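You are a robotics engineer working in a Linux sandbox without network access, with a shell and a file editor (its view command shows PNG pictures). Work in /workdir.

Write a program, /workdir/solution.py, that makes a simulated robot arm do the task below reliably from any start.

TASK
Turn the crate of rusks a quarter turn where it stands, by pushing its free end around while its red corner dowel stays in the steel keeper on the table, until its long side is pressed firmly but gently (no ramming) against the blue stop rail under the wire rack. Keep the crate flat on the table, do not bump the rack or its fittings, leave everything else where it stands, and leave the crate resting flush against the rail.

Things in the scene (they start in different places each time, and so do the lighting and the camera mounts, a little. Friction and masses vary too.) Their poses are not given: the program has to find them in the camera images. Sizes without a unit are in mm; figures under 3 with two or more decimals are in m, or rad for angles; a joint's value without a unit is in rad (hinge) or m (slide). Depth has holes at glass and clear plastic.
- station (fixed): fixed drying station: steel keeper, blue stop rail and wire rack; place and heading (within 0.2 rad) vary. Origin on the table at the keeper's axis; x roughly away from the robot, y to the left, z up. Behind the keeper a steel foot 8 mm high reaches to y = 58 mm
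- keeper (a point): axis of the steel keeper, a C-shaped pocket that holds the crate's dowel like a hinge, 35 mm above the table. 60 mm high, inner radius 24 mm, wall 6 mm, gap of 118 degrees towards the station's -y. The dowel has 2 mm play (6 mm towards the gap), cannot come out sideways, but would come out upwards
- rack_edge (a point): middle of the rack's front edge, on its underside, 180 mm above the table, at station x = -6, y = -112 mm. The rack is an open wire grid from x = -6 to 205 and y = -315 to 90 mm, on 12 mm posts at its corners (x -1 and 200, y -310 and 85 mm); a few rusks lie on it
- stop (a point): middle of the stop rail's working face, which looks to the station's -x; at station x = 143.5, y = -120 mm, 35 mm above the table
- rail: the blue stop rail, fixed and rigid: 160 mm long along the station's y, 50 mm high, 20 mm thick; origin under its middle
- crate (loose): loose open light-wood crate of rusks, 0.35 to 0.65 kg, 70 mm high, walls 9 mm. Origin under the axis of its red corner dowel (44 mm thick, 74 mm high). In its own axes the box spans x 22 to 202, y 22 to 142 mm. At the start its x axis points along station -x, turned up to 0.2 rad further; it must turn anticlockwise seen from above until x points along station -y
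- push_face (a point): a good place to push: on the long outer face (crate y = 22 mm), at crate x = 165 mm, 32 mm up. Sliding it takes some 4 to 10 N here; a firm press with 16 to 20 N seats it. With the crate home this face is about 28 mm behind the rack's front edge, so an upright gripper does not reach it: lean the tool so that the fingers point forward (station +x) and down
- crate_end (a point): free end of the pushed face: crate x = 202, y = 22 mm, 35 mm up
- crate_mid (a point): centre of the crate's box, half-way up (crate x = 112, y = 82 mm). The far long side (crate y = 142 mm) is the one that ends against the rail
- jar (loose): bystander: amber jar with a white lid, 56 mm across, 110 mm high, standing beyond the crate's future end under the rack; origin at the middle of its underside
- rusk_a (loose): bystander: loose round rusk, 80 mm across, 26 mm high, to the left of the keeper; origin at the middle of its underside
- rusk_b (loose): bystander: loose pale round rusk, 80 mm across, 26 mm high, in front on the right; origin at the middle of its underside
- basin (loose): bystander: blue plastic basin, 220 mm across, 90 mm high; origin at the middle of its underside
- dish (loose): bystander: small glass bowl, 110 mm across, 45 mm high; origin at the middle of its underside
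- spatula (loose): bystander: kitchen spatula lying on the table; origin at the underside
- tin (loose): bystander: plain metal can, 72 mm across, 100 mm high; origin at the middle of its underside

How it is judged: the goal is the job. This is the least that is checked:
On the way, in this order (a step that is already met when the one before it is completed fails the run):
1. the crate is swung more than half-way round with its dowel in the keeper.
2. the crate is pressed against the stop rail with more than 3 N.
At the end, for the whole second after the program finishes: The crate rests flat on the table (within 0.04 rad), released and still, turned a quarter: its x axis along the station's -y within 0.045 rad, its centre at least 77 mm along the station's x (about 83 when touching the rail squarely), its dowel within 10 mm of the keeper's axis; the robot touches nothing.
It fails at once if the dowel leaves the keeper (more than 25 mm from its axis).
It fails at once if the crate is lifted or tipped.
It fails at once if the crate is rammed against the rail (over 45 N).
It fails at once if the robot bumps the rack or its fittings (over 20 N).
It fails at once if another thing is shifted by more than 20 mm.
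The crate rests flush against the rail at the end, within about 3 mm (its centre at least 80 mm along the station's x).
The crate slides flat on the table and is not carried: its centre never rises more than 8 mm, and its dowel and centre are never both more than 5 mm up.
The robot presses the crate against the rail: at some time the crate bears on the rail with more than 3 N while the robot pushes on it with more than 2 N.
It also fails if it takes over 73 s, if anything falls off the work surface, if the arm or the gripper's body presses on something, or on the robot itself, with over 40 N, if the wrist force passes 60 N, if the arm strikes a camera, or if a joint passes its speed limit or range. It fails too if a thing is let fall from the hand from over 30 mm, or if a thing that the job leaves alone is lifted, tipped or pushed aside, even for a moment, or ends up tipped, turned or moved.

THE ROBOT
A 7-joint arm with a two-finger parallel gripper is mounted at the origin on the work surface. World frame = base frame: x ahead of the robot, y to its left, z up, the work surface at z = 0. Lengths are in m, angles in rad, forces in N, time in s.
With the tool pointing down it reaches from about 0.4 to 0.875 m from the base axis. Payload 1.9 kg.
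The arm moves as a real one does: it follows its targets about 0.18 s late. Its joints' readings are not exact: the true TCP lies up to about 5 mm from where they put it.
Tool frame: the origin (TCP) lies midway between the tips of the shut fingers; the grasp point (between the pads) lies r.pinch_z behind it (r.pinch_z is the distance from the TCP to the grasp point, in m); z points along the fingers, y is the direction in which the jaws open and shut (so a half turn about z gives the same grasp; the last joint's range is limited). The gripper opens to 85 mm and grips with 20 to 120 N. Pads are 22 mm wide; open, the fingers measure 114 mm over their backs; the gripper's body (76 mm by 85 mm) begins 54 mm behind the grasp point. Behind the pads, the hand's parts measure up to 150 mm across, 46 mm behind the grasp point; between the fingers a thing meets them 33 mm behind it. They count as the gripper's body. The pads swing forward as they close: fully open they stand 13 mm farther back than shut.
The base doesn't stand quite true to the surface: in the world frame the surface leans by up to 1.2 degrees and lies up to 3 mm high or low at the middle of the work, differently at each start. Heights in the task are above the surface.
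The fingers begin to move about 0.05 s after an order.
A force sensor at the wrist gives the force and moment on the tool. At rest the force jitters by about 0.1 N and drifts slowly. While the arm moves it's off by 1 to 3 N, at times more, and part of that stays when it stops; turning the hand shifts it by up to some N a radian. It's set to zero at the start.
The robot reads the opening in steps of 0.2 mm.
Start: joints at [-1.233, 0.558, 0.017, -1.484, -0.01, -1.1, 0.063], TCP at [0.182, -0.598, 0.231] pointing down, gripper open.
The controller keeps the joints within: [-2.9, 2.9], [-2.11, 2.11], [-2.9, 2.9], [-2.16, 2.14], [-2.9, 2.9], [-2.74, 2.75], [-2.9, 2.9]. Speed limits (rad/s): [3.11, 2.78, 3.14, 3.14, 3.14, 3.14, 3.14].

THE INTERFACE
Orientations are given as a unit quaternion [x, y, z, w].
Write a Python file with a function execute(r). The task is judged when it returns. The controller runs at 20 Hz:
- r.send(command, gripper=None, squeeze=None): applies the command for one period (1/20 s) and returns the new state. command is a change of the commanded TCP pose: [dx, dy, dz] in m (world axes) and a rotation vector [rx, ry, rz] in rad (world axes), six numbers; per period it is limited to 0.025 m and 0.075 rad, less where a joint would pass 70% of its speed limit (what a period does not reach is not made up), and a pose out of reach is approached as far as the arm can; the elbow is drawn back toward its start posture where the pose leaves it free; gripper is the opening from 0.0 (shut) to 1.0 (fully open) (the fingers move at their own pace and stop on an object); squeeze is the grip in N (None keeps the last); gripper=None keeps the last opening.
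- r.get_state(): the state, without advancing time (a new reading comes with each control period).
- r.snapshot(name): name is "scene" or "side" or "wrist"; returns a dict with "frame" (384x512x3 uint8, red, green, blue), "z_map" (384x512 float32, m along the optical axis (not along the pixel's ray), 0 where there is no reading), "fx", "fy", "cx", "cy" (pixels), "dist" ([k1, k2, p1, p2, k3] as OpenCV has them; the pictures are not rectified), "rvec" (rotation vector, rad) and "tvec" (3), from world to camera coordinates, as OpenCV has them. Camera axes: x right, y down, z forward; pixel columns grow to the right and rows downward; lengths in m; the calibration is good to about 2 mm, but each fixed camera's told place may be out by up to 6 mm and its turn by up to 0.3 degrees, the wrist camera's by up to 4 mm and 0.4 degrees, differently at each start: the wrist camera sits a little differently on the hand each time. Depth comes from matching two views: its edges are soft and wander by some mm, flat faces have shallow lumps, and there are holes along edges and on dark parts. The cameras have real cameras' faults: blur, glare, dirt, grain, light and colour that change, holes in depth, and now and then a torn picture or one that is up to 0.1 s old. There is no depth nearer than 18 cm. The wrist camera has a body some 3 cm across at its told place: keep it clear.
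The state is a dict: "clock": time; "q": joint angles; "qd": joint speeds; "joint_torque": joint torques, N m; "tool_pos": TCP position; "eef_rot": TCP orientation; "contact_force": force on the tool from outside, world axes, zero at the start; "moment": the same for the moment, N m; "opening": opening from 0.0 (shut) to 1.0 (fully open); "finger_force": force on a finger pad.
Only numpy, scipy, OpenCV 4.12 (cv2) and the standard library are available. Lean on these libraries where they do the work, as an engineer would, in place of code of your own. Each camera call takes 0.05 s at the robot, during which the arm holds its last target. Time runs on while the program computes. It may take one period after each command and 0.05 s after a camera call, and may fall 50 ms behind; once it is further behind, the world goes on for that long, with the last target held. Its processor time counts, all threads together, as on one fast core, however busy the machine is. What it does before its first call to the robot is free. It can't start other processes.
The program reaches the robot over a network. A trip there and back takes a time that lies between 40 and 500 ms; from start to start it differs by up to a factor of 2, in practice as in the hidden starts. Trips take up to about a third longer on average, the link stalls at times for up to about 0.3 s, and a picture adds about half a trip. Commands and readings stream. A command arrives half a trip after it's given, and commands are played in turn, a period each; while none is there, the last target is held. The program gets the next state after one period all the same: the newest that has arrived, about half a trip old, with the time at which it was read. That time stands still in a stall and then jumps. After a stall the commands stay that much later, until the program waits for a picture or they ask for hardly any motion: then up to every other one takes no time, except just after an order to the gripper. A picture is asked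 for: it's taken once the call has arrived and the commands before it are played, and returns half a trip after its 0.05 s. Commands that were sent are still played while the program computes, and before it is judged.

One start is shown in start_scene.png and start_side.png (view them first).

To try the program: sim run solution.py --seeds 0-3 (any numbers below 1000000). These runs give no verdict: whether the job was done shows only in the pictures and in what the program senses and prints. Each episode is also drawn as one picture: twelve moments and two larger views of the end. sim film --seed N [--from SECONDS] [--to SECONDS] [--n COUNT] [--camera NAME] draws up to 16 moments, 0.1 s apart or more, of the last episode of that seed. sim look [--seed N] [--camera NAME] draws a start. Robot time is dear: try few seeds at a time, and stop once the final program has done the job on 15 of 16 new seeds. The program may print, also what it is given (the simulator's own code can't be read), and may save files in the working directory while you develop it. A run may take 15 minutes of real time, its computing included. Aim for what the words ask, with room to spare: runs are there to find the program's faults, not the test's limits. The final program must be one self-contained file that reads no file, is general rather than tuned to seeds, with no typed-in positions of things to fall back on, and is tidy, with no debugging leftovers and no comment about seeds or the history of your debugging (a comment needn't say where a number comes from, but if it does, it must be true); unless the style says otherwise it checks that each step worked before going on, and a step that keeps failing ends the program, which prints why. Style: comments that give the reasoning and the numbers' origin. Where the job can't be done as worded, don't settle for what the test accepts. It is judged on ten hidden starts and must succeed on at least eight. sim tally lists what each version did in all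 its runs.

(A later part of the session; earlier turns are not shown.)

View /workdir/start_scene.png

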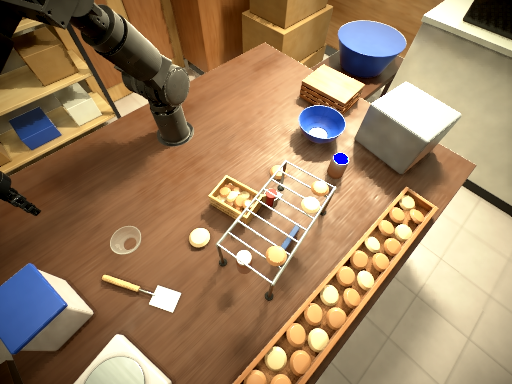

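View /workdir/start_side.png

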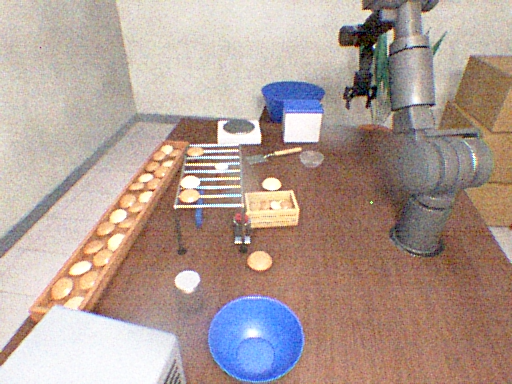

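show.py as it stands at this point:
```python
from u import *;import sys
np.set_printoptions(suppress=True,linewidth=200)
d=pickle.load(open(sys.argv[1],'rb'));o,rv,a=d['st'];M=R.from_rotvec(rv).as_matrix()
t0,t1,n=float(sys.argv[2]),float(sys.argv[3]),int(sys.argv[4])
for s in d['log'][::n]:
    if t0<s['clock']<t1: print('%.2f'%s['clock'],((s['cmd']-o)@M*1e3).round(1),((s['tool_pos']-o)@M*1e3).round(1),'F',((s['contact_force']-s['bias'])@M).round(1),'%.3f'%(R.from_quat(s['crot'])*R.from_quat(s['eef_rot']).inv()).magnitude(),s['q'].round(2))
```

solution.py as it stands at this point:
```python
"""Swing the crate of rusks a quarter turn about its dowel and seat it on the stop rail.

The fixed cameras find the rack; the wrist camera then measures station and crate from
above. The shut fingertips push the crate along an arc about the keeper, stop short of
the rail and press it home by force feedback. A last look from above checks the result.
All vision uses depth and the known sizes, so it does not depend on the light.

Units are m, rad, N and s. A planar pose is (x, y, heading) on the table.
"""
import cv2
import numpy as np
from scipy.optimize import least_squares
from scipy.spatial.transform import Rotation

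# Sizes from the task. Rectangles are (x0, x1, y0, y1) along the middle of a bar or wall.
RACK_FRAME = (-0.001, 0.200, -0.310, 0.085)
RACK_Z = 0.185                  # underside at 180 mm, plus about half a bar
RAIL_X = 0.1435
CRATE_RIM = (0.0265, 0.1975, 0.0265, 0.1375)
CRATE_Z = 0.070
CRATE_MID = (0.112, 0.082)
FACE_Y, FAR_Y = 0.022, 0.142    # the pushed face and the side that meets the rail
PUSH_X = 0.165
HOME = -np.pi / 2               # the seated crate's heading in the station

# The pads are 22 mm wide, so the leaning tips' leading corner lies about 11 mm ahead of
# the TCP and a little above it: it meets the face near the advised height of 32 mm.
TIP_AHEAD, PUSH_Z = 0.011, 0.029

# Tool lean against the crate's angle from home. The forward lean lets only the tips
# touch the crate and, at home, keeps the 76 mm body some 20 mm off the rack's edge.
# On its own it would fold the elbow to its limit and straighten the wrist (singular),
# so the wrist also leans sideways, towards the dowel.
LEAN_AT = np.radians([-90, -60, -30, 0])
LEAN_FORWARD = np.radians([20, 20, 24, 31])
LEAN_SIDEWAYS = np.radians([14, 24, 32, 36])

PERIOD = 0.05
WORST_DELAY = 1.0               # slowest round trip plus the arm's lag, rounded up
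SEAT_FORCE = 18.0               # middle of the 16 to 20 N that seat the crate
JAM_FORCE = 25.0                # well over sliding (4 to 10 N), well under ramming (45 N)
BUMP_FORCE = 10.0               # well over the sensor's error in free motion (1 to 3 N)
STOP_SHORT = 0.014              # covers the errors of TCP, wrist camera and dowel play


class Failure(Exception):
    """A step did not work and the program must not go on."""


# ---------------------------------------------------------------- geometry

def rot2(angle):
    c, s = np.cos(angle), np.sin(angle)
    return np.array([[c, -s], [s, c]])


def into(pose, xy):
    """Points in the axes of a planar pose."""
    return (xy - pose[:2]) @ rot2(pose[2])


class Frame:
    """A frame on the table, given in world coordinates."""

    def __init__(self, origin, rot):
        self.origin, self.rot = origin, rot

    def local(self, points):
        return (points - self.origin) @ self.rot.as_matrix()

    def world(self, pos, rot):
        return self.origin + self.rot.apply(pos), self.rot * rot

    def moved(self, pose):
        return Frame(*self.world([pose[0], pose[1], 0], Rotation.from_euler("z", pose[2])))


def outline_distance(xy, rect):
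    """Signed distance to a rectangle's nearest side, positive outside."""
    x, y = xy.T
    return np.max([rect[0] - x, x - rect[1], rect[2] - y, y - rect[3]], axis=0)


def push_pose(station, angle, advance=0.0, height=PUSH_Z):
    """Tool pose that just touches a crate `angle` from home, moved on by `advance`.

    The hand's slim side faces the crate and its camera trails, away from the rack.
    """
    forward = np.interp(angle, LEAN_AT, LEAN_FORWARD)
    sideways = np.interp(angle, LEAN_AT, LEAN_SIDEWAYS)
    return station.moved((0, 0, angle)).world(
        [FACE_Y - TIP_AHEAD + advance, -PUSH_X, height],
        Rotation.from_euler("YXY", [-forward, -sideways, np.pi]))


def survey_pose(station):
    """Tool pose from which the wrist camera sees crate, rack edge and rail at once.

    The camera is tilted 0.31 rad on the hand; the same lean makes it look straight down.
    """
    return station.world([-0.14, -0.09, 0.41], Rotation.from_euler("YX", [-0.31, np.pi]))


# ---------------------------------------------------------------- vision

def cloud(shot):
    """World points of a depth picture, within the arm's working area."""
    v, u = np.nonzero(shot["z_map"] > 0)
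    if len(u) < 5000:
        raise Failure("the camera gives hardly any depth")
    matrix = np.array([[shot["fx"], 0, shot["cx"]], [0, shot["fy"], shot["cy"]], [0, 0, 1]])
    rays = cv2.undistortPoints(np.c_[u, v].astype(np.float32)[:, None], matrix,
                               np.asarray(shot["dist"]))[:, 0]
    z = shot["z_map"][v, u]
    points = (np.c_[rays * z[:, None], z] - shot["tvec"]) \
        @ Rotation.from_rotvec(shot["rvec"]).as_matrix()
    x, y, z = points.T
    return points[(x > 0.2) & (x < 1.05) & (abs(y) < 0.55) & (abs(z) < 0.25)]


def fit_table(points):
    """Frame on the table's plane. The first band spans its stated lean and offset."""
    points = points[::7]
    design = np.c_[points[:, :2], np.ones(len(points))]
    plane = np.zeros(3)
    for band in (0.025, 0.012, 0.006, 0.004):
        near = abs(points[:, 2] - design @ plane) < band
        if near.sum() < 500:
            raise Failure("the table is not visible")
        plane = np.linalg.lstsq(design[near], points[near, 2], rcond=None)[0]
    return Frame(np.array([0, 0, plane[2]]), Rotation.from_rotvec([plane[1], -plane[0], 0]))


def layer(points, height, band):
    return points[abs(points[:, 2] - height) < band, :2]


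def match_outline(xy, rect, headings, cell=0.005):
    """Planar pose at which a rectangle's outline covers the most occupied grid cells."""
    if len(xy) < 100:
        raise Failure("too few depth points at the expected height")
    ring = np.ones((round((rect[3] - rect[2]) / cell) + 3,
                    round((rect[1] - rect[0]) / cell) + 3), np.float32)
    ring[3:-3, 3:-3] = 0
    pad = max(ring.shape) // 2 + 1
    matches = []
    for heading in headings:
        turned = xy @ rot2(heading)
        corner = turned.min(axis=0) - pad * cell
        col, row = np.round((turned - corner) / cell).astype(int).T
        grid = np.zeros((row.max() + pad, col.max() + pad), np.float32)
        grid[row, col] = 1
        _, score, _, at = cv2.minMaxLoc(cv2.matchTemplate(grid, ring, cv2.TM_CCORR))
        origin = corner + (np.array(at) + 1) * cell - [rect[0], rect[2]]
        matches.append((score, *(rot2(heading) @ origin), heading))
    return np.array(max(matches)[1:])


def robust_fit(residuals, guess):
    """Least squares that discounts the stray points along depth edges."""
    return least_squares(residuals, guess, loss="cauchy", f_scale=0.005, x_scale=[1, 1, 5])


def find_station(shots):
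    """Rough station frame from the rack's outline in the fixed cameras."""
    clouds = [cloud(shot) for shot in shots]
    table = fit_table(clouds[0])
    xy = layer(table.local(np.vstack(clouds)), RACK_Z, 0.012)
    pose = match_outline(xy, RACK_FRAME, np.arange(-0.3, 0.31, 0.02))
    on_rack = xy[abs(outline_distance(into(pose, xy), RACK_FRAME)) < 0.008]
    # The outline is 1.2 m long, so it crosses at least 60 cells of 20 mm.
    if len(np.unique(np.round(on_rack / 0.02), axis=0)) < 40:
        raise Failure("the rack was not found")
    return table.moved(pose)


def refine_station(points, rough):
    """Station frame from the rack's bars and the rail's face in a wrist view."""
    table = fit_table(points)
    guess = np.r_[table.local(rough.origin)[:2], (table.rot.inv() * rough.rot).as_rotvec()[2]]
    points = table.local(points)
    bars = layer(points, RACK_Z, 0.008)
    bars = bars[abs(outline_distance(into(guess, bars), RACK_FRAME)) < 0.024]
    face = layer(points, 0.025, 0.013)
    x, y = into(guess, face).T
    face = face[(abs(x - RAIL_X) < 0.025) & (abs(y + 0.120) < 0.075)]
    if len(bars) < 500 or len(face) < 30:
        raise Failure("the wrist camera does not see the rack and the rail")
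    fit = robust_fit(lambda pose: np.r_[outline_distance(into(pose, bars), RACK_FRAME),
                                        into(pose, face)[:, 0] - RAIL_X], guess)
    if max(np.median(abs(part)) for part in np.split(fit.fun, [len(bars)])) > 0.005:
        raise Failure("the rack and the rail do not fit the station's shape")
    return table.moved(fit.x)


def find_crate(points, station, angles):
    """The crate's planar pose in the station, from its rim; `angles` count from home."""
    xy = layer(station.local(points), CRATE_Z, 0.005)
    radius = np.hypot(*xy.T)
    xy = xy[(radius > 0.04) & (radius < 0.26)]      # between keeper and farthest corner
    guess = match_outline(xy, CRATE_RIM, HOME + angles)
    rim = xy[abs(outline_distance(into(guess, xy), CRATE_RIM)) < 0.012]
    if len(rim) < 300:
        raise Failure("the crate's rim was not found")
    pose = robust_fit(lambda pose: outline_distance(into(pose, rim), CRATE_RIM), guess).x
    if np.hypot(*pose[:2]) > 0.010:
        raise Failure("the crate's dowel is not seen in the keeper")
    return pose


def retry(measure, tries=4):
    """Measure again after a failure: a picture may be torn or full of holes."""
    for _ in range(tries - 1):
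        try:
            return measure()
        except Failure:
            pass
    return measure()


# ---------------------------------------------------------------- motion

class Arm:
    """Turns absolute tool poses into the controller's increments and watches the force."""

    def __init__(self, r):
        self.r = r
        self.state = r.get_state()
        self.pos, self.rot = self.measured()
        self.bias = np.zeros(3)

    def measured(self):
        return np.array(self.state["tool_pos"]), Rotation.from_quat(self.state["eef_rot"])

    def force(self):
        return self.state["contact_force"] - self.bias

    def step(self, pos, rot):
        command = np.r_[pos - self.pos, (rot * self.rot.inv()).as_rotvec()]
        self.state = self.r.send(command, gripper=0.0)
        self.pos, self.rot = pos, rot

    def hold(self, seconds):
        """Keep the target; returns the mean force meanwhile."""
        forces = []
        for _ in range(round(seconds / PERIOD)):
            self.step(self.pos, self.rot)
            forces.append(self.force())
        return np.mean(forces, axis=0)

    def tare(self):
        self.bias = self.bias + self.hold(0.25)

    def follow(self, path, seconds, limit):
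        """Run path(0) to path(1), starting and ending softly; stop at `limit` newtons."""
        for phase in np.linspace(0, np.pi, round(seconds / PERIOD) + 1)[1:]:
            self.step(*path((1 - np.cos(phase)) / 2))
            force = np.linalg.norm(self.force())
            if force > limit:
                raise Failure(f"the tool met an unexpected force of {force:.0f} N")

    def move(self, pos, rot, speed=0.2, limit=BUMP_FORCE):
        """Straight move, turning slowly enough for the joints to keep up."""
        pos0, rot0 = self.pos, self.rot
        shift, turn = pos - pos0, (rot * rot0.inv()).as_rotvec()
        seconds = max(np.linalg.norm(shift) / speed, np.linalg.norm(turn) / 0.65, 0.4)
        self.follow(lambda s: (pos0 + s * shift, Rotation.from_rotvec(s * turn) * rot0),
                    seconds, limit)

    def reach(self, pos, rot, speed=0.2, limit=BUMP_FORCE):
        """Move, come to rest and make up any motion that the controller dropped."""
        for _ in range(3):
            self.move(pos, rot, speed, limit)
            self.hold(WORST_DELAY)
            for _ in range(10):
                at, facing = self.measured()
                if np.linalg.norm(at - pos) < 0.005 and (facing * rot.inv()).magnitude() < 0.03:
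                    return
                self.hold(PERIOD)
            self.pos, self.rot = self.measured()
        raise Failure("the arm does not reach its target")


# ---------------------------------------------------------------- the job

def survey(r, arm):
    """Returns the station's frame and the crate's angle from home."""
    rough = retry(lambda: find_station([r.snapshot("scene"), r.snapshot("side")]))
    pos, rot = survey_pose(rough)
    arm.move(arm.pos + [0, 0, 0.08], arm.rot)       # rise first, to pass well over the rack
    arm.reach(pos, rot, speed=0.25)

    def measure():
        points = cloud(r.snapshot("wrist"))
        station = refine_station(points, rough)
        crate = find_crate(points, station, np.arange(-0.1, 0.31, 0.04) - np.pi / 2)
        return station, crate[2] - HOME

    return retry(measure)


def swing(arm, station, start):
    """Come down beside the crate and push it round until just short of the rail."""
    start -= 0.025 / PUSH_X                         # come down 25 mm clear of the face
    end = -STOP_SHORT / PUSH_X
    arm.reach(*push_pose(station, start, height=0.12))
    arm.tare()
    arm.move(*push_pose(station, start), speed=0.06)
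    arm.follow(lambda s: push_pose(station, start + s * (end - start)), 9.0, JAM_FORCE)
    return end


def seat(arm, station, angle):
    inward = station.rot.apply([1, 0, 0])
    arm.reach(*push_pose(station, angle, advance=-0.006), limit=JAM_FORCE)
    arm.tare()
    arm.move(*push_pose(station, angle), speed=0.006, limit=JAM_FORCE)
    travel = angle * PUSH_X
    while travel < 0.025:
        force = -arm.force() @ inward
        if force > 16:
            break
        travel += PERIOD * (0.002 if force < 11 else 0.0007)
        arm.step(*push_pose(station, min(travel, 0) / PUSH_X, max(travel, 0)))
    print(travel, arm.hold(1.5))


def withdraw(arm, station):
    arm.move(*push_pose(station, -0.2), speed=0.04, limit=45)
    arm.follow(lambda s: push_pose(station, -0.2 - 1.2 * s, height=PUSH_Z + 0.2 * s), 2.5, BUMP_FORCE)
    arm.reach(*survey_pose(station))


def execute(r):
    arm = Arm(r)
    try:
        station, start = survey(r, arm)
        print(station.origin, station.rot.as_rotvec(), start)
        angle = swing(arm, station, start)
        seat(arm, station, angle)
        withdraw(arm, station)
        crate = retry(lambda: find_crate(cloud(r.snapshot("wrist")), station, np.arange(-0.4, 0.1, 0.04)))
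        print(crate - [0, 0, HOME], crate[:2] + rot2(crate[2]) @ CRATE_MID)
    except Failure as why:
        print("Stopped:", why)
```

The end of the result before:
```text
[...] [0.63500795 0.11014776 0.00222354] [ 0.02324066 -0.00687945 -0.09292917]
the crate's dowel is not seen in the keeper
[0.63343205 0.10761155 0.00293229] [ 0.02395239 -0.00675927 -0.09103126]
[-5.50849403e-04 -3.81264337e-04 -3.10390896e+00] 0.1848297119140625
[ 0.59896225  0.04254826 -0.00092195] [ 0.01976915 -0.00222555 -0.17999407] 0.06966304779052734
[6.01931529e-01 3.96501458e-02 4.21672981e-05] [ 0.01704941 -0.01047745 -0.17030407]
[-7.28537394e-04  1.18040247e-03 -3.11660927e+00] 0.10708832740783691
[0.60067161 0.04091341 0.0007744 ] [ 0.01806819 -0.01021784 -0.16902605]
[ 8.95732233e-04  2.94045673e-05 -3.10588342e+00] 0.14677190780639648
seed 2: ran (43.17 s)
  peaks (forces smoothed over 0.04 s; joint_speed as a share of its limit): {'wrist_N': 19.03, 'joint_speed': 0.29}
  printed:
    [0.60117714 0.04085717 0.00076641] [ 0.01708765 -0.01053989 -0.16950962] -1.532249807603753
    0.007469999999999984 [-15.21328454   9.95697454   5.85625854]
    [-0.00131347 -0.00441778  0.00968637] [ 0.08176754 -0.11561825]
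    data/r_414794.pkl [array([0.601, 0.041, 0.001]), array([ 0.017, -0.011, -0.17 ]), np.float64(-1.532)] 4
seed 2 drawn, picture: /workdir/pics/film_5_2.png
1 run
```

```bash
cd /workdir; python3 show.py data/r_414794.pkl 10 38 5
```

View /workdir/pics/film_5_2.png

```text
10.01 [-165.2    6.4   29. ] [-166.1    6.7   30.1] F [-0.1  0.1 -0. ] 0.009 [ 0.33  0.77  0.   -1.85 -0.16 -0.91 -0.79]
10.25 [-165.3    4.3   29. ] [-166.2    5.9   30. ] F [ 0.  -0.2 -0.2] 0.016 [ 0.33  0.77 -0.   -1.85 -0.15 -0.91 -0.8 ]
10.50 [-165.4    1.2   29. ] [-165.1    4.9   30. ] F [-0.1  0.1 -0. ] 0.024 [ 0.34  0.78 -0.01 -1.85 -0.15 -0.9  -0.81]
10.76 [-165.3   -2.8   29. ] [-163.9    3.5   29.9] F [ 0.2  0.3 -0.2] 0.034 [ 0.34  0.78 -0.02 -1.85 -0.15 -0.9  -0.83]
11.01 [-165.2   -7.8   29. ] [-166.1   -0.8   29.2] F [ 0.2 -0.1  0.2] 0.044 [ 0.35  0.78 -0.03 -1.86 -0.16 -0.89 -0.85]
11.26 [-164.8  -13.6   29. ] [-166.    -6.4   28.8] F [ 0.1  0.2 -0.1] 0.046 [ 0.35  0.78 -0.04 -1.87 -0.17 -0.87 -0.87]
11.51 [-164.1  -20.3   29. ] [-165.8  -12.3   28.7] F [-0.   0.1 -0.1] 0.049 [ 0.36  0.77 -0.04 -1.88 -0.18 -0.86 -0.9 ]
11.76 [-163.   -27.7   29. ] [-164.7  -17.    29.8] F [0.2 0.5 0.2] 0.053 [ 0.36  0.77 -0.05 -1.89 -0.19 -0.86 -0.93]
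12.01 [-161.4  -35.8   29. ] [-163.4  -23.1   30.7] F [-0.6  0.9 -0.6] 0.058 [ 0.35  0.77 -0.05 -1.89 -0.2  -0.86 -0.97]
12.26 [-159.3  -44.4   29. ] [-161.1  -32.4   31.7] F [-0.8  0.7 -0.3] 0.068 [ 0.35  0.77 -0.06 -1.9  -0.22 -0.86 -1.01]
12.50 [-156.5  -53.5   29. ] [-159.8  -41.4   30.4] F [-0.6  0.9  1.1] 0.074 [ 0.34  0.78 -0.06 -1.9  -0.24 -0.86 -1.05]
12.76 [-152.9  -62.9   29. ] [-157.4  -50.8   30. ] F [-0.9  1.2  1.5] 0.076 [ 0.34  0.79 -0.07 -1.9  -0.26 -0.85 -1.1 ]
13.01 [-148.6  -72.5   29. ] [-154.1  -60.1   29.9] F [-1.3  1.3  0.7] 0.080 [ 0.33  0.79 -0.08 -1.9  -0.28 -0.85 -1.15]
13.26 [-143.6  -82.1   29. ] [-150.1  -69.6   29.9] F [-1.7  1.7  0.8] 0.083 [ 0.33  0.8  -0.09 -1.9  -0.3  -0.85 -1.19]
13.51 [-137.7  -91.6   29. ] [-145.4  -79.3   29.9] F [-1.5  0.9  0.8] 0.085 [ 0.33  0.81 -0.1  -1.9  -0.33 -0.85 -1.24]
13.76 [-131.1 -100.8   29. ] [-140.2  -89.    29.9] F [-1.   1.2  1.4] 0.087 [ 0.33  0.81 -0.11 -1.9  -0.36 -0.84 -1.29]
14.01 [-123.8 -109.7   29. ] [-132.6 -100.6   29.9] F [-0.3  1.1  0.6] 0.095 [ 0.33  0.82 -0.12 -1.9  -0.39 -0.83 -1.33]
14.26 [-115.8 -118.    29. ] [-126.  -108.2   29.9] F [-1.8  0.7  0.5] 0.092 [ 0.35  0.84 -0.14 -1.91 -0.42 -0.82 -1.36]
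14.51 [-107.3 -125.8   29. ] [-118.4 -115.7   29.9] F [-1.7 -0.   0.1] 0.089 [ 0.36  0.85 -0.17 -1.91 -0.46 -0.8  -1.39]
14.76 [ -98.5 -132.8   29. ] [-110.1 -123.6   29.9] F [-1.9  0.3  0.5] 0.088 [ 0.38  0.86 -0.19 -1.91 -0.5  -0.78 -1.42]
15.00 [ -89.3 -139.2   29. ] [-101.7 -130.6   29.9] F [-2.1 -0.1  0.4] 0.088 [ 0.39  0.87 -0.22 -1.92 -0.53 -0.75 -1.45]
15.26 [ -80.1 -144.7   29. ] [ -92.3 -137.4   29.9] F [-2.2  0.1  0. ] 0.083 [ 0.41  0.89 -0.25 -1.92 -0.57 -0.72 -1.47]
15.51 [ -70.8 -149.4   29. ] [ -83.1 -143.2   29.9] F [-2.1  0.1  0.3] 0.081 [ 0.43  0.91 -0.28 -1.93 -0.61 -0.69 -1.49]
15.75 [ -61.7 -153.4   29. ] [ -74.  -148.    29.8] F [-1.8  0.1  0.5] 0.082 [ 0.45  0.92 -0.31 -1.93 -0.64 -0.66 -1.51]
16.00 [ -52.9 -156.7   29. ] [ -64.9 -152.3   29.9] F [-1.5 -0.8 -0.3] 0.078 [ 0.47  0.94 -0.35 -1.94 -0.68 -0.61 -1.51]
16.26 [ -44.5 -159.3   29. ] [ -55.7 -155.9   29.9] F [-1.4 -0.4 -0.8] 0.071 [ 0.5   0.96 -0.4  -1.95 -0.71 -0.55 -1.52]
16.50 [ -36.7 -161.2   29. ] [ -47.5 -158.7   29.9] F [-1.  -0.7 -0.7] 0.068 [ 0.53  0.98 -0.44 -1.96 -0.74 -0.5  -1.52]
16.75 [ -29.5 -162.7   29. ] [ -39.4 -160.9   29.8] F [-1.6 -0.9 -0.4] 0.062 [ 0.56  1.01 -0.49 -1.97 -0.77 -0.44 -1.52]
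17.01 [ -23.  -163.8   29. ] [ -31.8 -162.6   29.8] F [-0.8 -0.5 -0.9] 0.054 [ 0.59  1.04 -0.55 -1.97 -0.78 -0.38 -1.52]
17.19 [ -17.4 -164.4   29. ] [ -26.8 -163.5   29.8] F [-1.6 -0.8 -0.7] 0.058 [ 0.61  1.06 -0.58 -1.98 -0.79 -0.33 -1.53]
17.51 [ -12.6 -164.9   29. ] [ -18.5 -164.3   30. ] F [-1.  -0.6 -0.8] 0.035 [ 0.64  1.1  -0.64 -1.98 -0.79 -0.26 -1.55]
17.75 [  -8.8 -165.1   29. ] [ -14.2 -165.1   29.9] F [-1.5 -0.8 -1. ] 0.032 [ 0.67  1.13 -0.68 -1.98 -0.76 -0.21 -1.58]
18.00 [  -5.9 -165.3   29. ] [ -10.8 -165.8   29.8] F [-1.2 -0.5 -0.3] 0.027 [ 0.69  1.16 -0.72 -1.98 -0.72 -0.17 -1.62]
18.25 [  -4.  -165.3   29. ] [  -8.9 -166.7   29.6] F [-1.7  2.   0.8] 0.021 [ 0.7   1.19 -0.74 -1.98 -0.67 -0.14 -1.66]
18.50 [  -3.1 -165.3   29. ] [  -7.6 -167.6   29.7] F [-1.4  0.8 -0.6] 0.015 [ 0.71  1.2  -0.76 -1.98 -0.62 -0.12 -1.71]
18.76 [  -4.9 -165.2   29. ] [  -4.1 -166.6   30. ] F [-1.3 -0.9 -0.5] 0.005 [ 0.72  1.21 -0.77 -1.97 -0.57 -0.11 -1.76]
18.97 [  -9.  -164.8   29. ] [  -3.5 -166.    30. ] F [-0.7 -0.5 -0.2] 0.002 [ 0.72  1.22 -0.78 -1.97 -0.53 -0.11 -1.8 ]
19.25 [  -9.  -164.8   29. ] [  -5.3 -163.3   30. ] F [-0.2 -0.4  0.1] 0.004 [ 0.73  1.22 -0.78 -1.97 -0.47 -0.11 -1.84]
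19.51 [  -9.  -164.8   29. ] [  -7.5 -164.    29.9] F [-0.1 -0.4 -0.2] 0.003 [ 0.74  1.23 -0.78 -1.97 -0.43 -0.11 -1.88]
19.76 [  -9.  -164.8   29. ] [  -9.8 -165.5   29.5] F [-0.1 -0.5  0.1] 0.003 [ 0.74  1.23 -0.79 -1.97 -0.4  -0.11 -1.91]
20.01 [  -9.  -164.8   29. ] [  -9.8 -165.7   29.8] F [-0.2 -0.5 -0.1] 0.003 [ 0.74  1.23 -0.79 -1.96 -0.36 -0.11 -1.95]
20.26 [  -9.  -164.8   29. ] [  -9.1 -165.3   29.9] F [-0.3 -0.4 -0.1] 0.002 [ 0.74  1.24 -0.79 -1.95 -0.33 -0.12 -1.98]
20.50 [  -8.1 -164.9   29. ] [  -9.  -165.2   29.9] F [-0.  -0.  -0.1] 0.002 [ 0.74  1.24 -0.79 -1.95 -0.3  -0.12 -2.  ]
20.76 [  -6.  -165.1   29. ] [  -8.6 -165.2   29.9] F [-0.1  0.1  0.1] 0.002 [ 0.74  1.24 -0.79 -1.95 -0.27 -0.12 -2.03]
21.01 [  -3.9 -165.3   29. ] [  -7.  -164.5   29.9] F [0.1 0.2 0.3] 0.002 [ 0.74  1.24 -0.79 -1.94 -0.25 -0.13 -2.05]
21.26 [  -3.  -165.3   29. ] [  -4.7 -163.3   29.9] F [-0.2  0.2  0.1] 0.003 [ 0.74  1.24 -0.8  -1.93 -0.23 -0.13 -2.07]
21.50 [  -2.5 -165.3   29. ] [  -3.2 -164.    29.9] F [0.  0.3 0.1] 0.002 [ 0.74  1.25 -0.8  -1.92 -0.21 -0.13 -2.09]
21.76 [  -2.  -165.4   29. ] [  -2.8 -165.5   29.9] F [-0.4  0.7  0.2] 0.006 [ 0.74  1.25 -0.8  -1.92 -0.19 -0.13 -2.11]
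22.00 [  -1.5 -165.4   29. ] [  -2.8 -166.6   30. ] F [-0.3  0.5  0.2] 0.008 [ 0.74  1.25 -0.8  -1.92 -0.18 -0.13 -2.12]
22.25 [  -1.  -165.4   29. ] [  -2.4 -167.3   30.1] F [-1.2  0.6  0.4] 0.010 [ 0.74  1.25 -0.8  -1.92 -0.16 -0.13 -2.14]
22.51 [  -0.5 -165.4   29. ] [  -1.4 -167.5   30. ] F [-1.7  1.6  0.8] 0.009 [ 0.74  1.26 -0.81 -1.92 -0.15 -0.13 -2.15]
22.76 [  -0.  -165.4   29. ] [  -1.  -167.2   30. ] F [-1.2 -0.6  0.4] 0.008 [ 0.74  1.26 -0.81 -1.92 -0.14 -0.13 -2.17]
23.01 [   0.5 -165.4   29. ] [  -0.3 -166.2   30. ] F [-1.2 -0.9  0.3] 0.007 [ 0.74  1.26 -0.81 -1.91 -0.12 -0.12 -2.18]
23.26 [   1.  -165.4   29. ] [   0.3 -165.8   30. ] F [-1.2 -0.9  0.4] 0.006 [ 0.75  1.26 -0.81 -1.91 -0.11 -0.12 -2.19]
23.50 [   1.5 -165.4   29. ] [   0.8 -165.7   29.9] F [-1.4 -0.8  0.8] 0.006 [ 0.75  1.26 -0.81 -1.91 -0.1  -0.12 -2.2 ]
23.75 [   2.  -165.4   29. ] [   1.3 -165.7   29.9] F [-1.1 -0.6  0.7] 0.006 [ 0.75  1.27 -0.82 -1.91 -0.09 -0.12 -2.21]
24.00 [   2.5 -165.3   29. ] [   1.8 -165.7   29.9] F [-1.3 -0.6  0.7] 0.006 [ 0.75  1.27 -0.82 -1.91 -0.08 -0.11 -2.22]
24.24 [   3.  -165.3   29. ] [   2.3 -165.7   29.9] F [-1.1 -0.5  0.8] 0.006 [ 0.75  1.27 -0.82 -1.91 -0.07 -0.11 -2.23]
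24.50 [   3.5 -165.3   29. ] [   2.8 -165.7   29.9] F [-1.1 -0.7  0.6] 0.006 [ 0.75  1.27 -0.82 -1.91 -0.07 -0.11 -2.24]
24.76 [   4.  -165.3   29. ] [   3.3 -165.7   29.9] F [-1.2 -0.7  0.6] 0.006 [ 0.75  1.27 -0.82 -1.91 -0.06 -0.11 -2.25]
25.00 [   4.5 -165.3   29. ] [   3.8 -165.7   29.9] F [-1.2 -0.5  0.6] 0.006 [ 0.75  1.27 -0.82 -1.91 -0.05 -0.1  -2.26]
25.25 [   5.  -165.3   29. ] [   4.3 -165.6   29.9] F [-1.2 -0.7  0.4] 0.006 [ 0.75  1.28 -0.82 -1.91 -0.04 -0.1  -2.27]
25.50 [   5.5 -165.3   29. ] [   4.8 -165.6   29.9] F [-1.5 -0.7  0.6] 0.006 [ 0.75  1.28 -0.83 -1.91 -0.04 -0.1  -2.28]
25.76 [   6.  -165.3   29. ] [   5.3 -165.6   29.9] F [-1.1 -0.7  0.6] 0.006 [ 0.75  1.28 -0.83 -1.91 -0.03 -0.1  -2.28]
26.01 [   6.5 -165.2   29. ] [   5.8 -165.6   29.9] F [-1.1 -0.6  0.6] 0.006 [ 0.75  1.28 -0.83 -1.91 -0.02 -0.09 -2.29]
26.26 [   7.  -165.2   29. ] [   6.3 -165.6   29.9] F [-1.2 -0.8  0.6] 0.006 [ 0.75  1.28 -0.83 -1.91 -0.02 -0.09 -2.3 ]
26.37 [   7.5 -165.2   29. ] [   6.5 -165.6   29.9] F [-1.3 -0.8  0.4] 0.007 [ 0.75  1.28 -0.83 -1.91 -0.01 -0.09 -2.3 ]
26.75 [   8.  -165.2   29. ] [   7.3 -165.5   29.9] F [-1.3 -1.1  0.6] 0.006 [ 0.75  1.28 -0.83 -1.91 -0.   -0.09 -2.31]
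27.00 [   8.5 -165.1   29. ] [   7.8 -165.5   29.9] F [-1.5 -0.8  0.5] 0.006 [ 0.75  1.29 -0.83 -1.91  0.   -0.08 -2.32]
27.25 [   9.  -165.1   29. ] [   8.3 -165.5   29.9] F [-1.2 -0.8  0.5] 0.006 [ 0.75  1.29 -0.83 -1.91  0.01 -0.08 -2.33]
27.50 [   9.5 -165.1   29. ] [   8.8 -165.5   29.9] F [-1.2 -0.8  0.6] 0.006 [ 0.75  1.29 -0.83 -1.91  0.01 -0.08 -2.33]
27.76 [  10.  -165.1   29. ] [   9.3 -165.4   29.9] F [-1.3 -0.6  0.7] 0.006 [ 0.75  1.29 -0.84 -1.91  0.02 -0.07 -2.34]
28.01 [  10.5 -165.    29. ] [   9.8 -165.4   29.9] F [-1.1 -0.7  0.6] 0.006 [ 0.75  1.29 -0.84 -1.91  0.02 -0.07 -2.35]
28.26 [  11. -165.   29.] [  10.3 -165.4   29.9] F [-1.2 -0.7  0.6] 0.006 [ 0.75  1.29 -0.84 -1.91  0.03 -0.07 -2.35]
28.50 [  11.5 -165.    29. ] [  10.8 -165.3   29.9] F [-1.1 -0.6  0.6] 0.003 [ 0.75  1.29 -0.84 -1.91  0.03 -0.07 -2.36]
28.76 [  12. -165.   29.] [  11.4 -165.2   29.9] F [-1.  -0.9  0.5] 0.002 [ 0.75  1.29 -0.84 -1.91  0.04 -0.07 -2.36]
29.01 [  12.5 -165.    29. ] [  12.2 -164.6   29.9] F [-1.  -1.   0.5] 0.002 [ 0.75  1.29 -0.84 -1.9   0.04 -0.07 -2.37]
29.26 [  13. -165.   29.] [  13.1 -164.    29.9] F [-1.2 -1.2  0.6] 0.003 [ 0.75  1.29 -0.84 -1.9   0.05 -0.07 -2.37]
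29.51 [  13.5 -165.    29. ] [  13.4 -163.8   29.9] F [-0.9 -0.8  0.6] 0.003 [ 0.75  1.29 -0.84 -1.9   0.05 -0.07 -2.38]
29.76 [  14. -165.   29.] [  13.4 -163.7   29.9] F [-1.4 -1.1  0.6] 0.002 [ 0.75  1.29 -0.84 -1.9   0.05 -0.07 -2.38]
30.00 [  14.5 -165.    29. ] [  14.1 -164.3   29.9] F [-1.1  0.2  0.8] 0.002 [ 0.75  1.29 -0.84 -1.9   0.05 -0.07 -2.38]
30.26 [  15. -165.   29.] [  14.5 -165.    29.8] F [-0.7  0.6  0.4] 0.002 [ 0.75  1.29 -0.84 -1.89  0.06 -0.07 -2.38]
30.51 [  15.5 -165.    29. ] [  14.8 -165.2   29.7] F [-1.   0.5  0.7] 0.002 [ 0.75  1.29 -0.84 -1.89  0.06 -0.07 -2.39]
30.63 [  16. -165.   29.] [  14.9 -165.2   29.7] F [-1.6  0.6  1.1] 0.002 [ 0.75  1.29 -0.84 -1.89  0.06 -0.07 -2.39]
31.01 [  16.5 -165.    29. ] [  15.4 -165.6   29.9] F [-5.4  2.5  0.1] 0.003 [ 0.75  1.29 -0.84 -1.89  0.06 -0.08 -2.39]
31.25 [  17. -165.   29.] [  15.5 -165.8   29.8] F [-8.1  3.5  1.2] 0.004 [ 0.75  1.29 -0.84 -1.89  0.06 -0.08 -2.39]
31.51 [  17.5 -165.    29. ] [  15.6 -166.    29.8] F [-10.4   4.6   2.3] 0.005 [ 0.75  1.29 -0.84 -1.89  0.06 -0.08 -2.39]
31.75 [  17.8 -165.    29. ] [  15.7 -166.1   29.8] F [-12.2   5.1   3.2] 0.006 [ 0.75  1.29 -0.84 -1.89  0.06 -0.08 -2.39]
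32.00 [  18. -165.   29.] [  15.8 -166.2   29.7] F [-13.7   6.    3.9] 0.006 [ 0.75  1.29 -0.84 -1.89  0.06 -0.08 -2.39]
32.26 [  18.2 -165.    29. ] [  15.8 -166.2   29.7] F [-14.6   6.5   4.3] 0.006 [ 0.75  1.29 -0.84 -1.89  0.06 -0.08 -2.39]
32.48 [  18.3 -165.    29. ] [  15.8 -166.3   29.7] F [-15.1   6.6   4.8] 0.007 [ 0.75  1.29 -0.84 -1.89  0.06 -0.08 -2.39]
32.76 [  18.5 -165.    29. ] [  15.9 -166.3   29.7] F [-16.2   7.2   5.3] 0.007 [ 0.75  1.29 -0.84 -1.89  0.07 -0.08 -2.4 ]
33.01 [  18.5 -165.    29. ] [  15.9 -166.3   29.7] F [-16.6   7.3   5.6] 0.007 [ 0.75  1.29 -0.84 -1.89  0.07 -0.08 -2.4 ]
33.25 [  18.5 -165.    29. ] [  15.9 -166.3   29.6] F [-16.7   7.3   5.8] 0.007 [ 0.75  1.29 -0.84 -1.89  0.07 -0.08 -2.4 ]
33.51 [  18.5 -165.    29. ] [  15.9 -166.3   29.6] F [-16.7   7.4   5.9] 0.007 [ 0.75  1.29 -0.84 -1.89  0.07 -0.08 -2.4 ]
33.76 [  18.5 -165.    29. ] [  15.9 -166.3   29.6] F [-16.7   7.3   6. ] 0.007 [ 0.75  1.29 -0.84 -1.89  0.07 -0.08 -2.4 ]
34.00 [  18.5 -165.    29. ] [  15.9 -166.3   29.6] F [-16.6   7.3   6.1] 0.007 [ 0.75  1.29 -0.84 -1.89  0.07 -0.08 -2.4 ]
34.25 [  18.2 -165.    29. ] [  15.9 -166.3   29.6] F [-16.5   7.2   6.2] 0.006 [ 0.75  1.29 -0.84 -1.89  0.07 -0.08 -2.4 ]
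34.47 [  10.1 -164.8   29. ] [  15.8 -166.3   29.6] F [-14.    7.3   6. ] 0.034 [ 0.75  1.29 -0.84 -1.88  0.07 -0.09 -2.4 ]
34.75 [  -4.9 -164.4   29. ] [  12.1 -168.1   29.5] F [-0.  -0.1 -0.1] 0.082 [ 0.75  1.29 -0.84 -1.88  0.07 -0.11 -2.39]
35.01 [ -18.1 -164.    29. ] [  -0.  -169.4   32.3] F [-0.4  0.3 -0.3] 0.079 [ 0.75  1.28 -0.83 -1.87  0.08 -0.18 -2.36]
35.26 [ -22.2 -163.9   29.2] [ -14.4 -167.7   31.1] F [ 0.3 -0.2  0.1] 0.030 [ 0.75  1.26 -0.82 -1.86  0.08 -0.25 -2.32]
35.51 [ -28.9 -162.8   36. ] [ -21.6 -165.2   30. ] F [-0.1  0.1  0. ] 0.037 [ 0.75  1.25 -0.81 -1.86  0.07 -0.28 -2.29]
35.76 [ -44.3 -159.3   51.9] [ -27.2 -163.3   34.2] F [ 0.5 -0.4 -0.3] 0.104 [ 0.75  1.23 -0.8  -1.85  0.05 -0.32 -2.27]
36.00 [ -66.2 -151.5   75.4] [ -39.3 -157.2   47.2] F [0.4 0.2 0.6] 0.173 [ 0.75  1.18 -0.79 -1.84  0.04 -0.41 -2.23]
36.25 [ -91.2 -137.9  104.1] [ -59.4 -150.4   68.3] F [ 0.2  0.6 -0.2] 0.212 [ 0.73  1.11 -0.77 -1.81  0.03 -0.56 -2.18]
36.50 [-115.2 -118.6  135.3] [ -82.4 -140.1   96.8] F [-0.4 -0.2 -0.5] 0.240 [ 0.72  1.03 -0.75 -1.78  0.03 -0.73 -2.11]
36.75 [-134.9  -95.6  165.8] [-106.9 -123.3  128. ] F [-0.6 -0.2  0.6] 0.243 [ 0.71  0.94 -0.74 -1.75  0.05 -0.89 -2.01]
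37.01 [-148.5  -72.7  192.7] [-128.8 -101.   160. ] F [0.1 0.9 0.1] 0.213 [ 0.7   0.86 -0.72 -1.72  0.08 -1.03 -1.89]
37.25 [-156.4  -53.7  213.4] [-143.5  -82.   187.4] F [-0.   0.1 -0.2] 0.169 [ 0.7   0.79 -0.71 -1.69  0.11 -1.13 -1.76]
37.51 [-160.   -41.9  225.9] [-153.3  -61.8  210.9] F [0.1 0.8 0.3] 0.106 [ 0.72  0.74 -0.7  -1.67  0.12 -1.21 -1.62]
37.59 [-160.7  -38.9  229.1] [-155.3  -56.4  216.8] F [ 0.4 -0.1  0.6] 0.092 [ 0.72  0.72 -0.7  -1.67  0.12 -1.23 -1.59]
```

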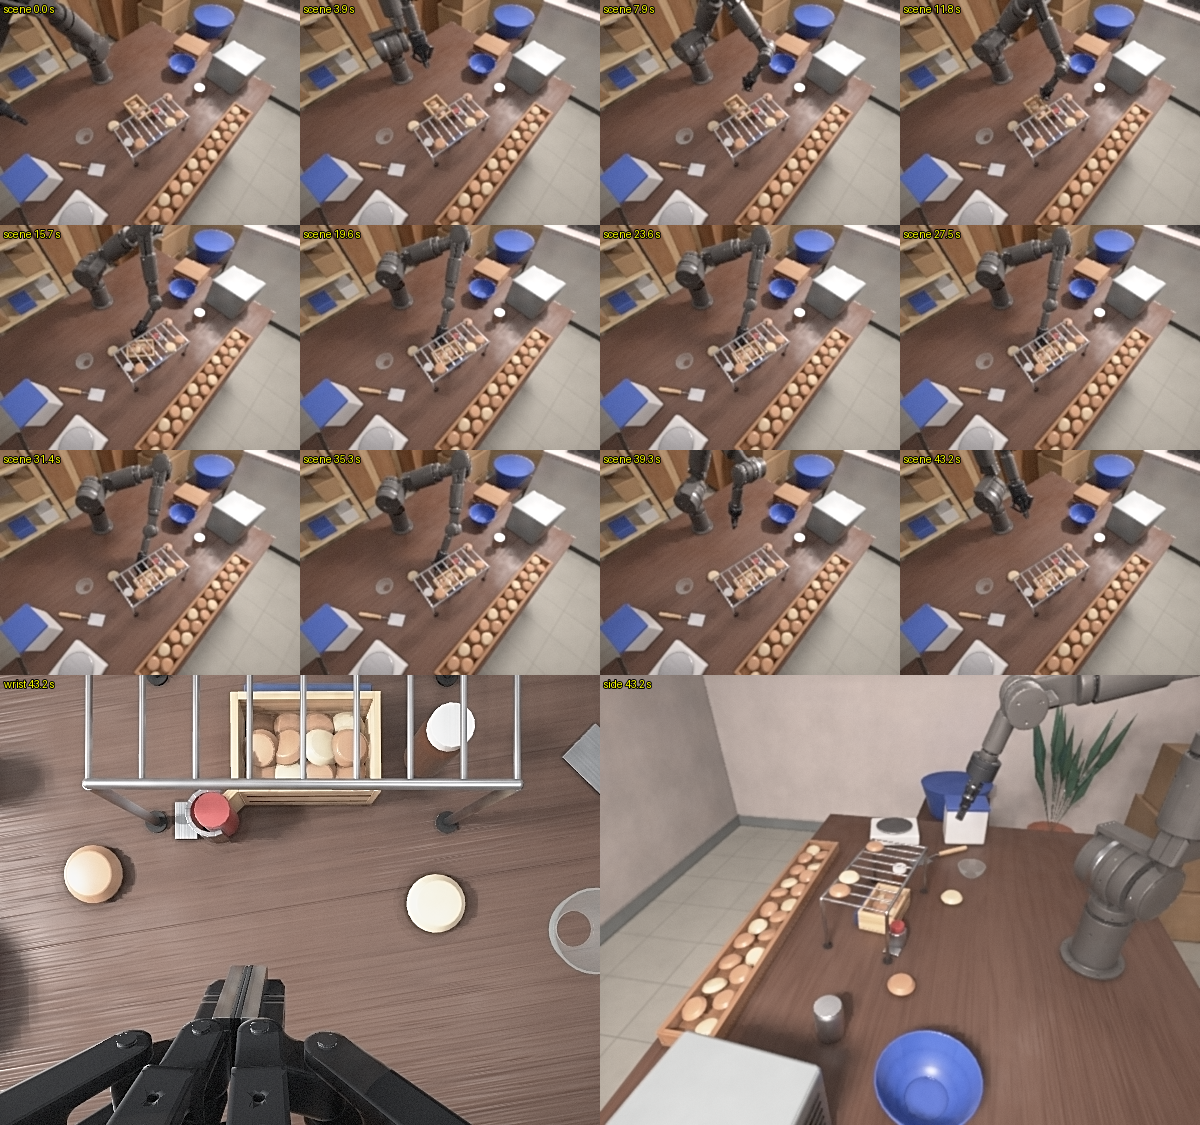

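```bash
cd /workdir; python3 - <<'E'
s=open('solution.py').read()
s=s[:s.index('def swing(')]+'''def swing(r, arm, station, start):
    """Come down beside the crate, push it round until just short of the rail, let go."""
    start -= 0.025 / PUSH_X                         # come down 25 mm clear of the face
    end = -STOP_SHORT / PUSH_X
    arm.reach(*push_pose(station, start, height=0.12))
    if arm.state["opening"] > 0.05:
        raise Failure("the fingers did not shut")
    arm.tare()
    arm.move(*push_pose(station, start), speed=0.06)
    arm.follow(lambda s: push_pose(station, start + s * (end - start)), 9.0, JAM_FORCE)
    arm.reach(*push_pose(station, end, advance=-0.006), limit=JAM_FORCE)
    retry(lambda: check_swung(cloud(r.snapshot("scene")), station, end))


def seat(arm, station):
    """Creep on until the rail answers with the seating force; returns that force."""
    arm.tare()                                      # turning the hand has shifted the zero
    travel, slip, seated_for = -STOP_SHORT, 0.0, 0.0
    arm.move(*push_pose(station, travel / PUSH_X), speed=0.006, limit=JAM_FORCE)
    while seated_for < 1.0:
        force = station.rot.inv().apply(arm.force())
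        press = -force[0]
        if np.linalg.norm(force) > OVERLOAD_FORCE:
            raise Failure("the force on the tool rose too high while pressing")
        if travel > STOP_SHORT:
            raise Failure("the crate did not meet the rail where it should")
        if arm.state["clock"] > SEAT_DEADLINE:
            raise Failure("time ran out before the crate was seated")
        seated_for = seated_for + PERIOD if abs(press - SEAT_FORCE) < 2.0 else 0.0
        travel += PRESS_GAIN * PERIOD * (SEAT_FORCE - press)
        # The free end lands first. The fingers give way sideways, or their friction
        # would keep the dowel end from turning in against the rail too.
        slip = np.clip(slip + PRESS_GAIN * PERIOD * force[1], -0.005, 0.005)
        arm.step(*push_pose(station.moved((0, slip, 0)), min(travel, 0) / PUSH_X, max(travel, 0)))
    return press


def withdraw(arm, station):
    """Ease off, leave along the arc that the crate has cleared and rise to look again."""
    arm.move(arm.pos - station.rot.apply([0.006, 0, 0]), arm.rot, 0.008, OVERLOAD_FORCE)
    arm.move(*push_pose(station, -0.2), 0.025, OVERLOAD_FORCE)
    arm.follow(lambda s: push_pose(station, -0.2 - 1.2 * s, height=PUSH_Z + 0.2 * s),
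               2.5, JAM_FORCE)
    arm.reach(*survey_pose(station), limit=JAM_FORCE)


def execute(r):
    arm = Arm(r)
    try:
        station, start = survey(r, arm)
        swing(r, arm, station, start)
        press = seat(arm, station)
        withdraw(arm, station)
        gap, skew = retry(lambda: check_home(cloud(r.snapshot("wrist")), station))
    except Failure as why:
        print(f"Stopped: {why}.")
        arm.back_off()
        return
    print(f"Crate seated with {press:.1f} N; seen {gap * 1000:.1f} mm from the rail, "
          f"{skew:.3f} rad askew.")
'''
s=s.replace('''def retry(''','''def check_swung(points, station, angle):
    """The crate came along if little bare table shows where it should now stand."""
    points = station.moved((0, 0, HOME + angle)).local(points)
    inside = outline_distance(points[:, :2], CRATE_RIM) < 0
    heights = points[inside & (points[:, 2] < 0.1), 2]          # leave out the rack
    if len(heights) < 20 or np.median(heights) < 0.02:
        raise Failure("the crate did not follow the push")


def check_home(points, station):
    """Returns the crate's gap to the rail and its skew, if within the task's limits."""
    crate = find_crate(points, station, np.arange(-0.4, 0.1, 0.04))
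    centre = crate[:2] + rot2(crate[2]) @ CRATE_MID
    gap, skew = RAIL_X - centre[0] - (FAR_Y - CRATE_MID[1]), crate[2] - HOME
    if gap > 0.0035 or abs(skew) > 0.045:
        raise Failure(f"the crate is seen {gap * 1000:.1f} mm from the rail, {skew:.3f} rad askew")
    return gap, skew


def retry(''')
s=s.replace('''JAM_FORCE = 25.0                # well over sliding (4 to 10 N), well under ramming (45 N)
''','''OVERLOAD_FORCE = 35.0           # over seating with the fingers' friction, under ramming (45 N)
JAM_FORCE = 25.0                # well over the 10 N that sliding takes at most
''')
s=s.replace('''dowel play
''','''dowel play
SEAT_DEADLINE = 59.0            # of 73 s; the rest is for withdrawing and looking

# Speed per newton of force error, m/s/N. Arm, crate and rail together were measured to
# give 1 mm per 6.5 N, so the force settles in about 1.5 s: slower than WORST_DELAY,
# hence with little overshoot. The crate lands at under 2 mm/s.
PRESS_GAIN = 1e-4
''')
s=s.replace('''        self.bias = np.zeros(3)
''','''        self.bias = np.zeros(3)
        self.trail = []
''').replace('''        self.pos, self.rot = pos, rot

''','''        self.pos, self.rot = pos, rot
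        self.trail.append((pos, rot))

''').replace('''        raise Failure("the arm does not reach its target")
''','''        raise Failure("the arm does not reach its target")

    def back_off(self):
        """Go 40 mm back the way the tool came, so that it presses on nothing."""
        for pos, rot in self.trail[::-1]:
            if np.linalg.norm(pos - self.pos) > 0.04:
                self.move(pos, rot, speed=0.06, limit=np.inf)
                return
''')
open('solution.py','w').write(s)
E
cat > summ.py <<'E'
import pickle,sys,numpy as np,re
from solution import *
np.set_printoptions(suppress=True,linewidth=200)
for f in re.findall(r'data/r_\d+.pkl',open(sys.argv[1]).read()):
    d=pickle.load(open(f,'rb'));o,rv,a=d['st'];st=Frame(o,Rotation.from_rotvec(rv));M=st.rot.as_matrix();L=d['log']
    g=lambda k:np.array([s[k] for s in L])
    F=(g('contact_force')-g('bias'))@M;P=st.local(g('tool_pos'));C=st.local(g('cmd'));Q=g('q');i=np.argmin(F[:,0])
    sw=(C[:,2]<.0295)&(C[:,0]<-.03)&(C[:,1]<-.05);sw[i:]=0
    pts=st.moved((0,0,HOME-.085)).local(cloud([c for n,c in d['shots'] if n=='scene'][-1]));h=pts[(outline_distance(pts[:,:2],CRATE_RIM)<0)&(pts[:,2]<.1),2]
    print(f,'slide %.1f/%.1f'%(np.median(np.linalg.norm(F[sw],axis=1)),np.linalg.norm(F[sw],axis=1).max()),'free %.1f'%np.linalg.norm(F[C[:,2]>.1],axis=1).max(),'t %.1f'%L[i]['clock'],'F',F[i].round(1),'P',(P[i]*1e3).round(1),'q',Q[i].round(2),'|q|max',abs(Q).max(0)[3:].round(2),len(h),np.median(h).round(3))
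E
cat solution.py wrap.txt > dev.py && sim run dev.py --seeds 1-4 > o.txt; cat o.txt; python3 summ.py o.txt
```

```text
seed 1: ran (49.1 s)
  peaks (forces smoothed over 0.04 s; joint_speed as a share of its limit): {'wrist_N': 20.8, 'joint_speed': 0.24}
  printed:
    Crate seated with 17.5 N; seen 1.9 mm from the rail, 0.011 rad askew.
    data/r_439342.pkl [array([0.613, 0.13 , 0.002]), array([0.006, 0.01 , 0.178]), np.float64(-1.469)] 5
seed 2: ran (51.52 s)
  peaks (forces smoothed over 0.04 s; joint_speed as a share of its limit): {'wrist_N': 16.92, 'joint_speed': 0.29}
  printed:
    Crate seated with 16.2 N; seen 2.0 mm from the rail, 0.007 rad askew.
    data/r_414794.pkl [array([0.601, 0.041, 0.001]), array([ 0.017, -0.011, -0.17 ]), np.float64(-1.532)] 5
seed 3: ran (47.33 s)
  peaks (forces smoothed over 0.04 s; joint_speed as a share of its limit): {'wrist_N': 22.28, 'joint_speed': 0.25}
  printed:
    Crate seated with 16.5 N; seen 1.7 mm from the rail, 0.003 rad askew.
    data/r_416495.pkl [array([0.594, 0.034, 0.003]), array([ 0.012, -0.027,  0.032]), np.float64(-1.514)] 5
seed 4: ran (43.81 s)
  peaks (forces smoothed over 0.04 s; joint_speed as a share of its limit): {'wrist_N': 21.42, 'joint_speed': 0.27}
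  printed:
    Crate seated with 18.1 N; seen 1.1 mm from the rail, -0.001 rad askew.
    data/r_412353.pkl [array([0.638, 0.072, 0.001]), array([ 0.002,  0.006, -0.167]), np.float64(-1.509)] 5
seed 1 drawn, picture: /workdir/pics/film_9_1.png
seed 2 drawn, picture: /workdir/pics/film_9_2.png
seed 3 drawn, picture: /workdir/pics/film_9_3.png
seed 4 drawn, picture: /workdir/pics/film_9_4.png
4 run
data/r_439342.pkl slide 1.9/2.5 free 3.2 t 38.7 F [-18.2   4.    9.7] P [  15.2 -165.3   28.9] q [ 0.82  1.27 -0.82 -1.82  0.17  0.01 -2.72] |q|max [1.92 0.79 1.28 2.72] 906 0.044
data/r_414794.pkl slide 1.8/3.4 free 2.1 t 42.1 F [-16.5   1.7   4.1] P [  15.9 -165.8   29.6] q [ 0.75  1.3  -0.84 -1.88  0.07 -0.09 -2.39] |q|max [1.98 0.79 1.27 2.4 ] 948 0.05
data/r_416495.pkl slide 1.5/2.8 free 2.3 t 38.2 F [-18.7   1.7  12.8] P [  14.  -165.5   29.2] q [ 0.69  1.26 -0.8  -1.93  0.24  0.13 -2.75] |q|max [2.   0.73 1.27 2.75] 883 0.045
data/r_412353.pkl slide 2.3/2.9 free 3.0 t 34.1 F [-18.4   5.    9.8] P [  12.3 -166.1   29.7] q [ 0.76  1.28 -0.82 -1.8  -0.13 -0.2  -2.21] |q|max [1.93 0.83 1.36 2.21] 947 0.059
```

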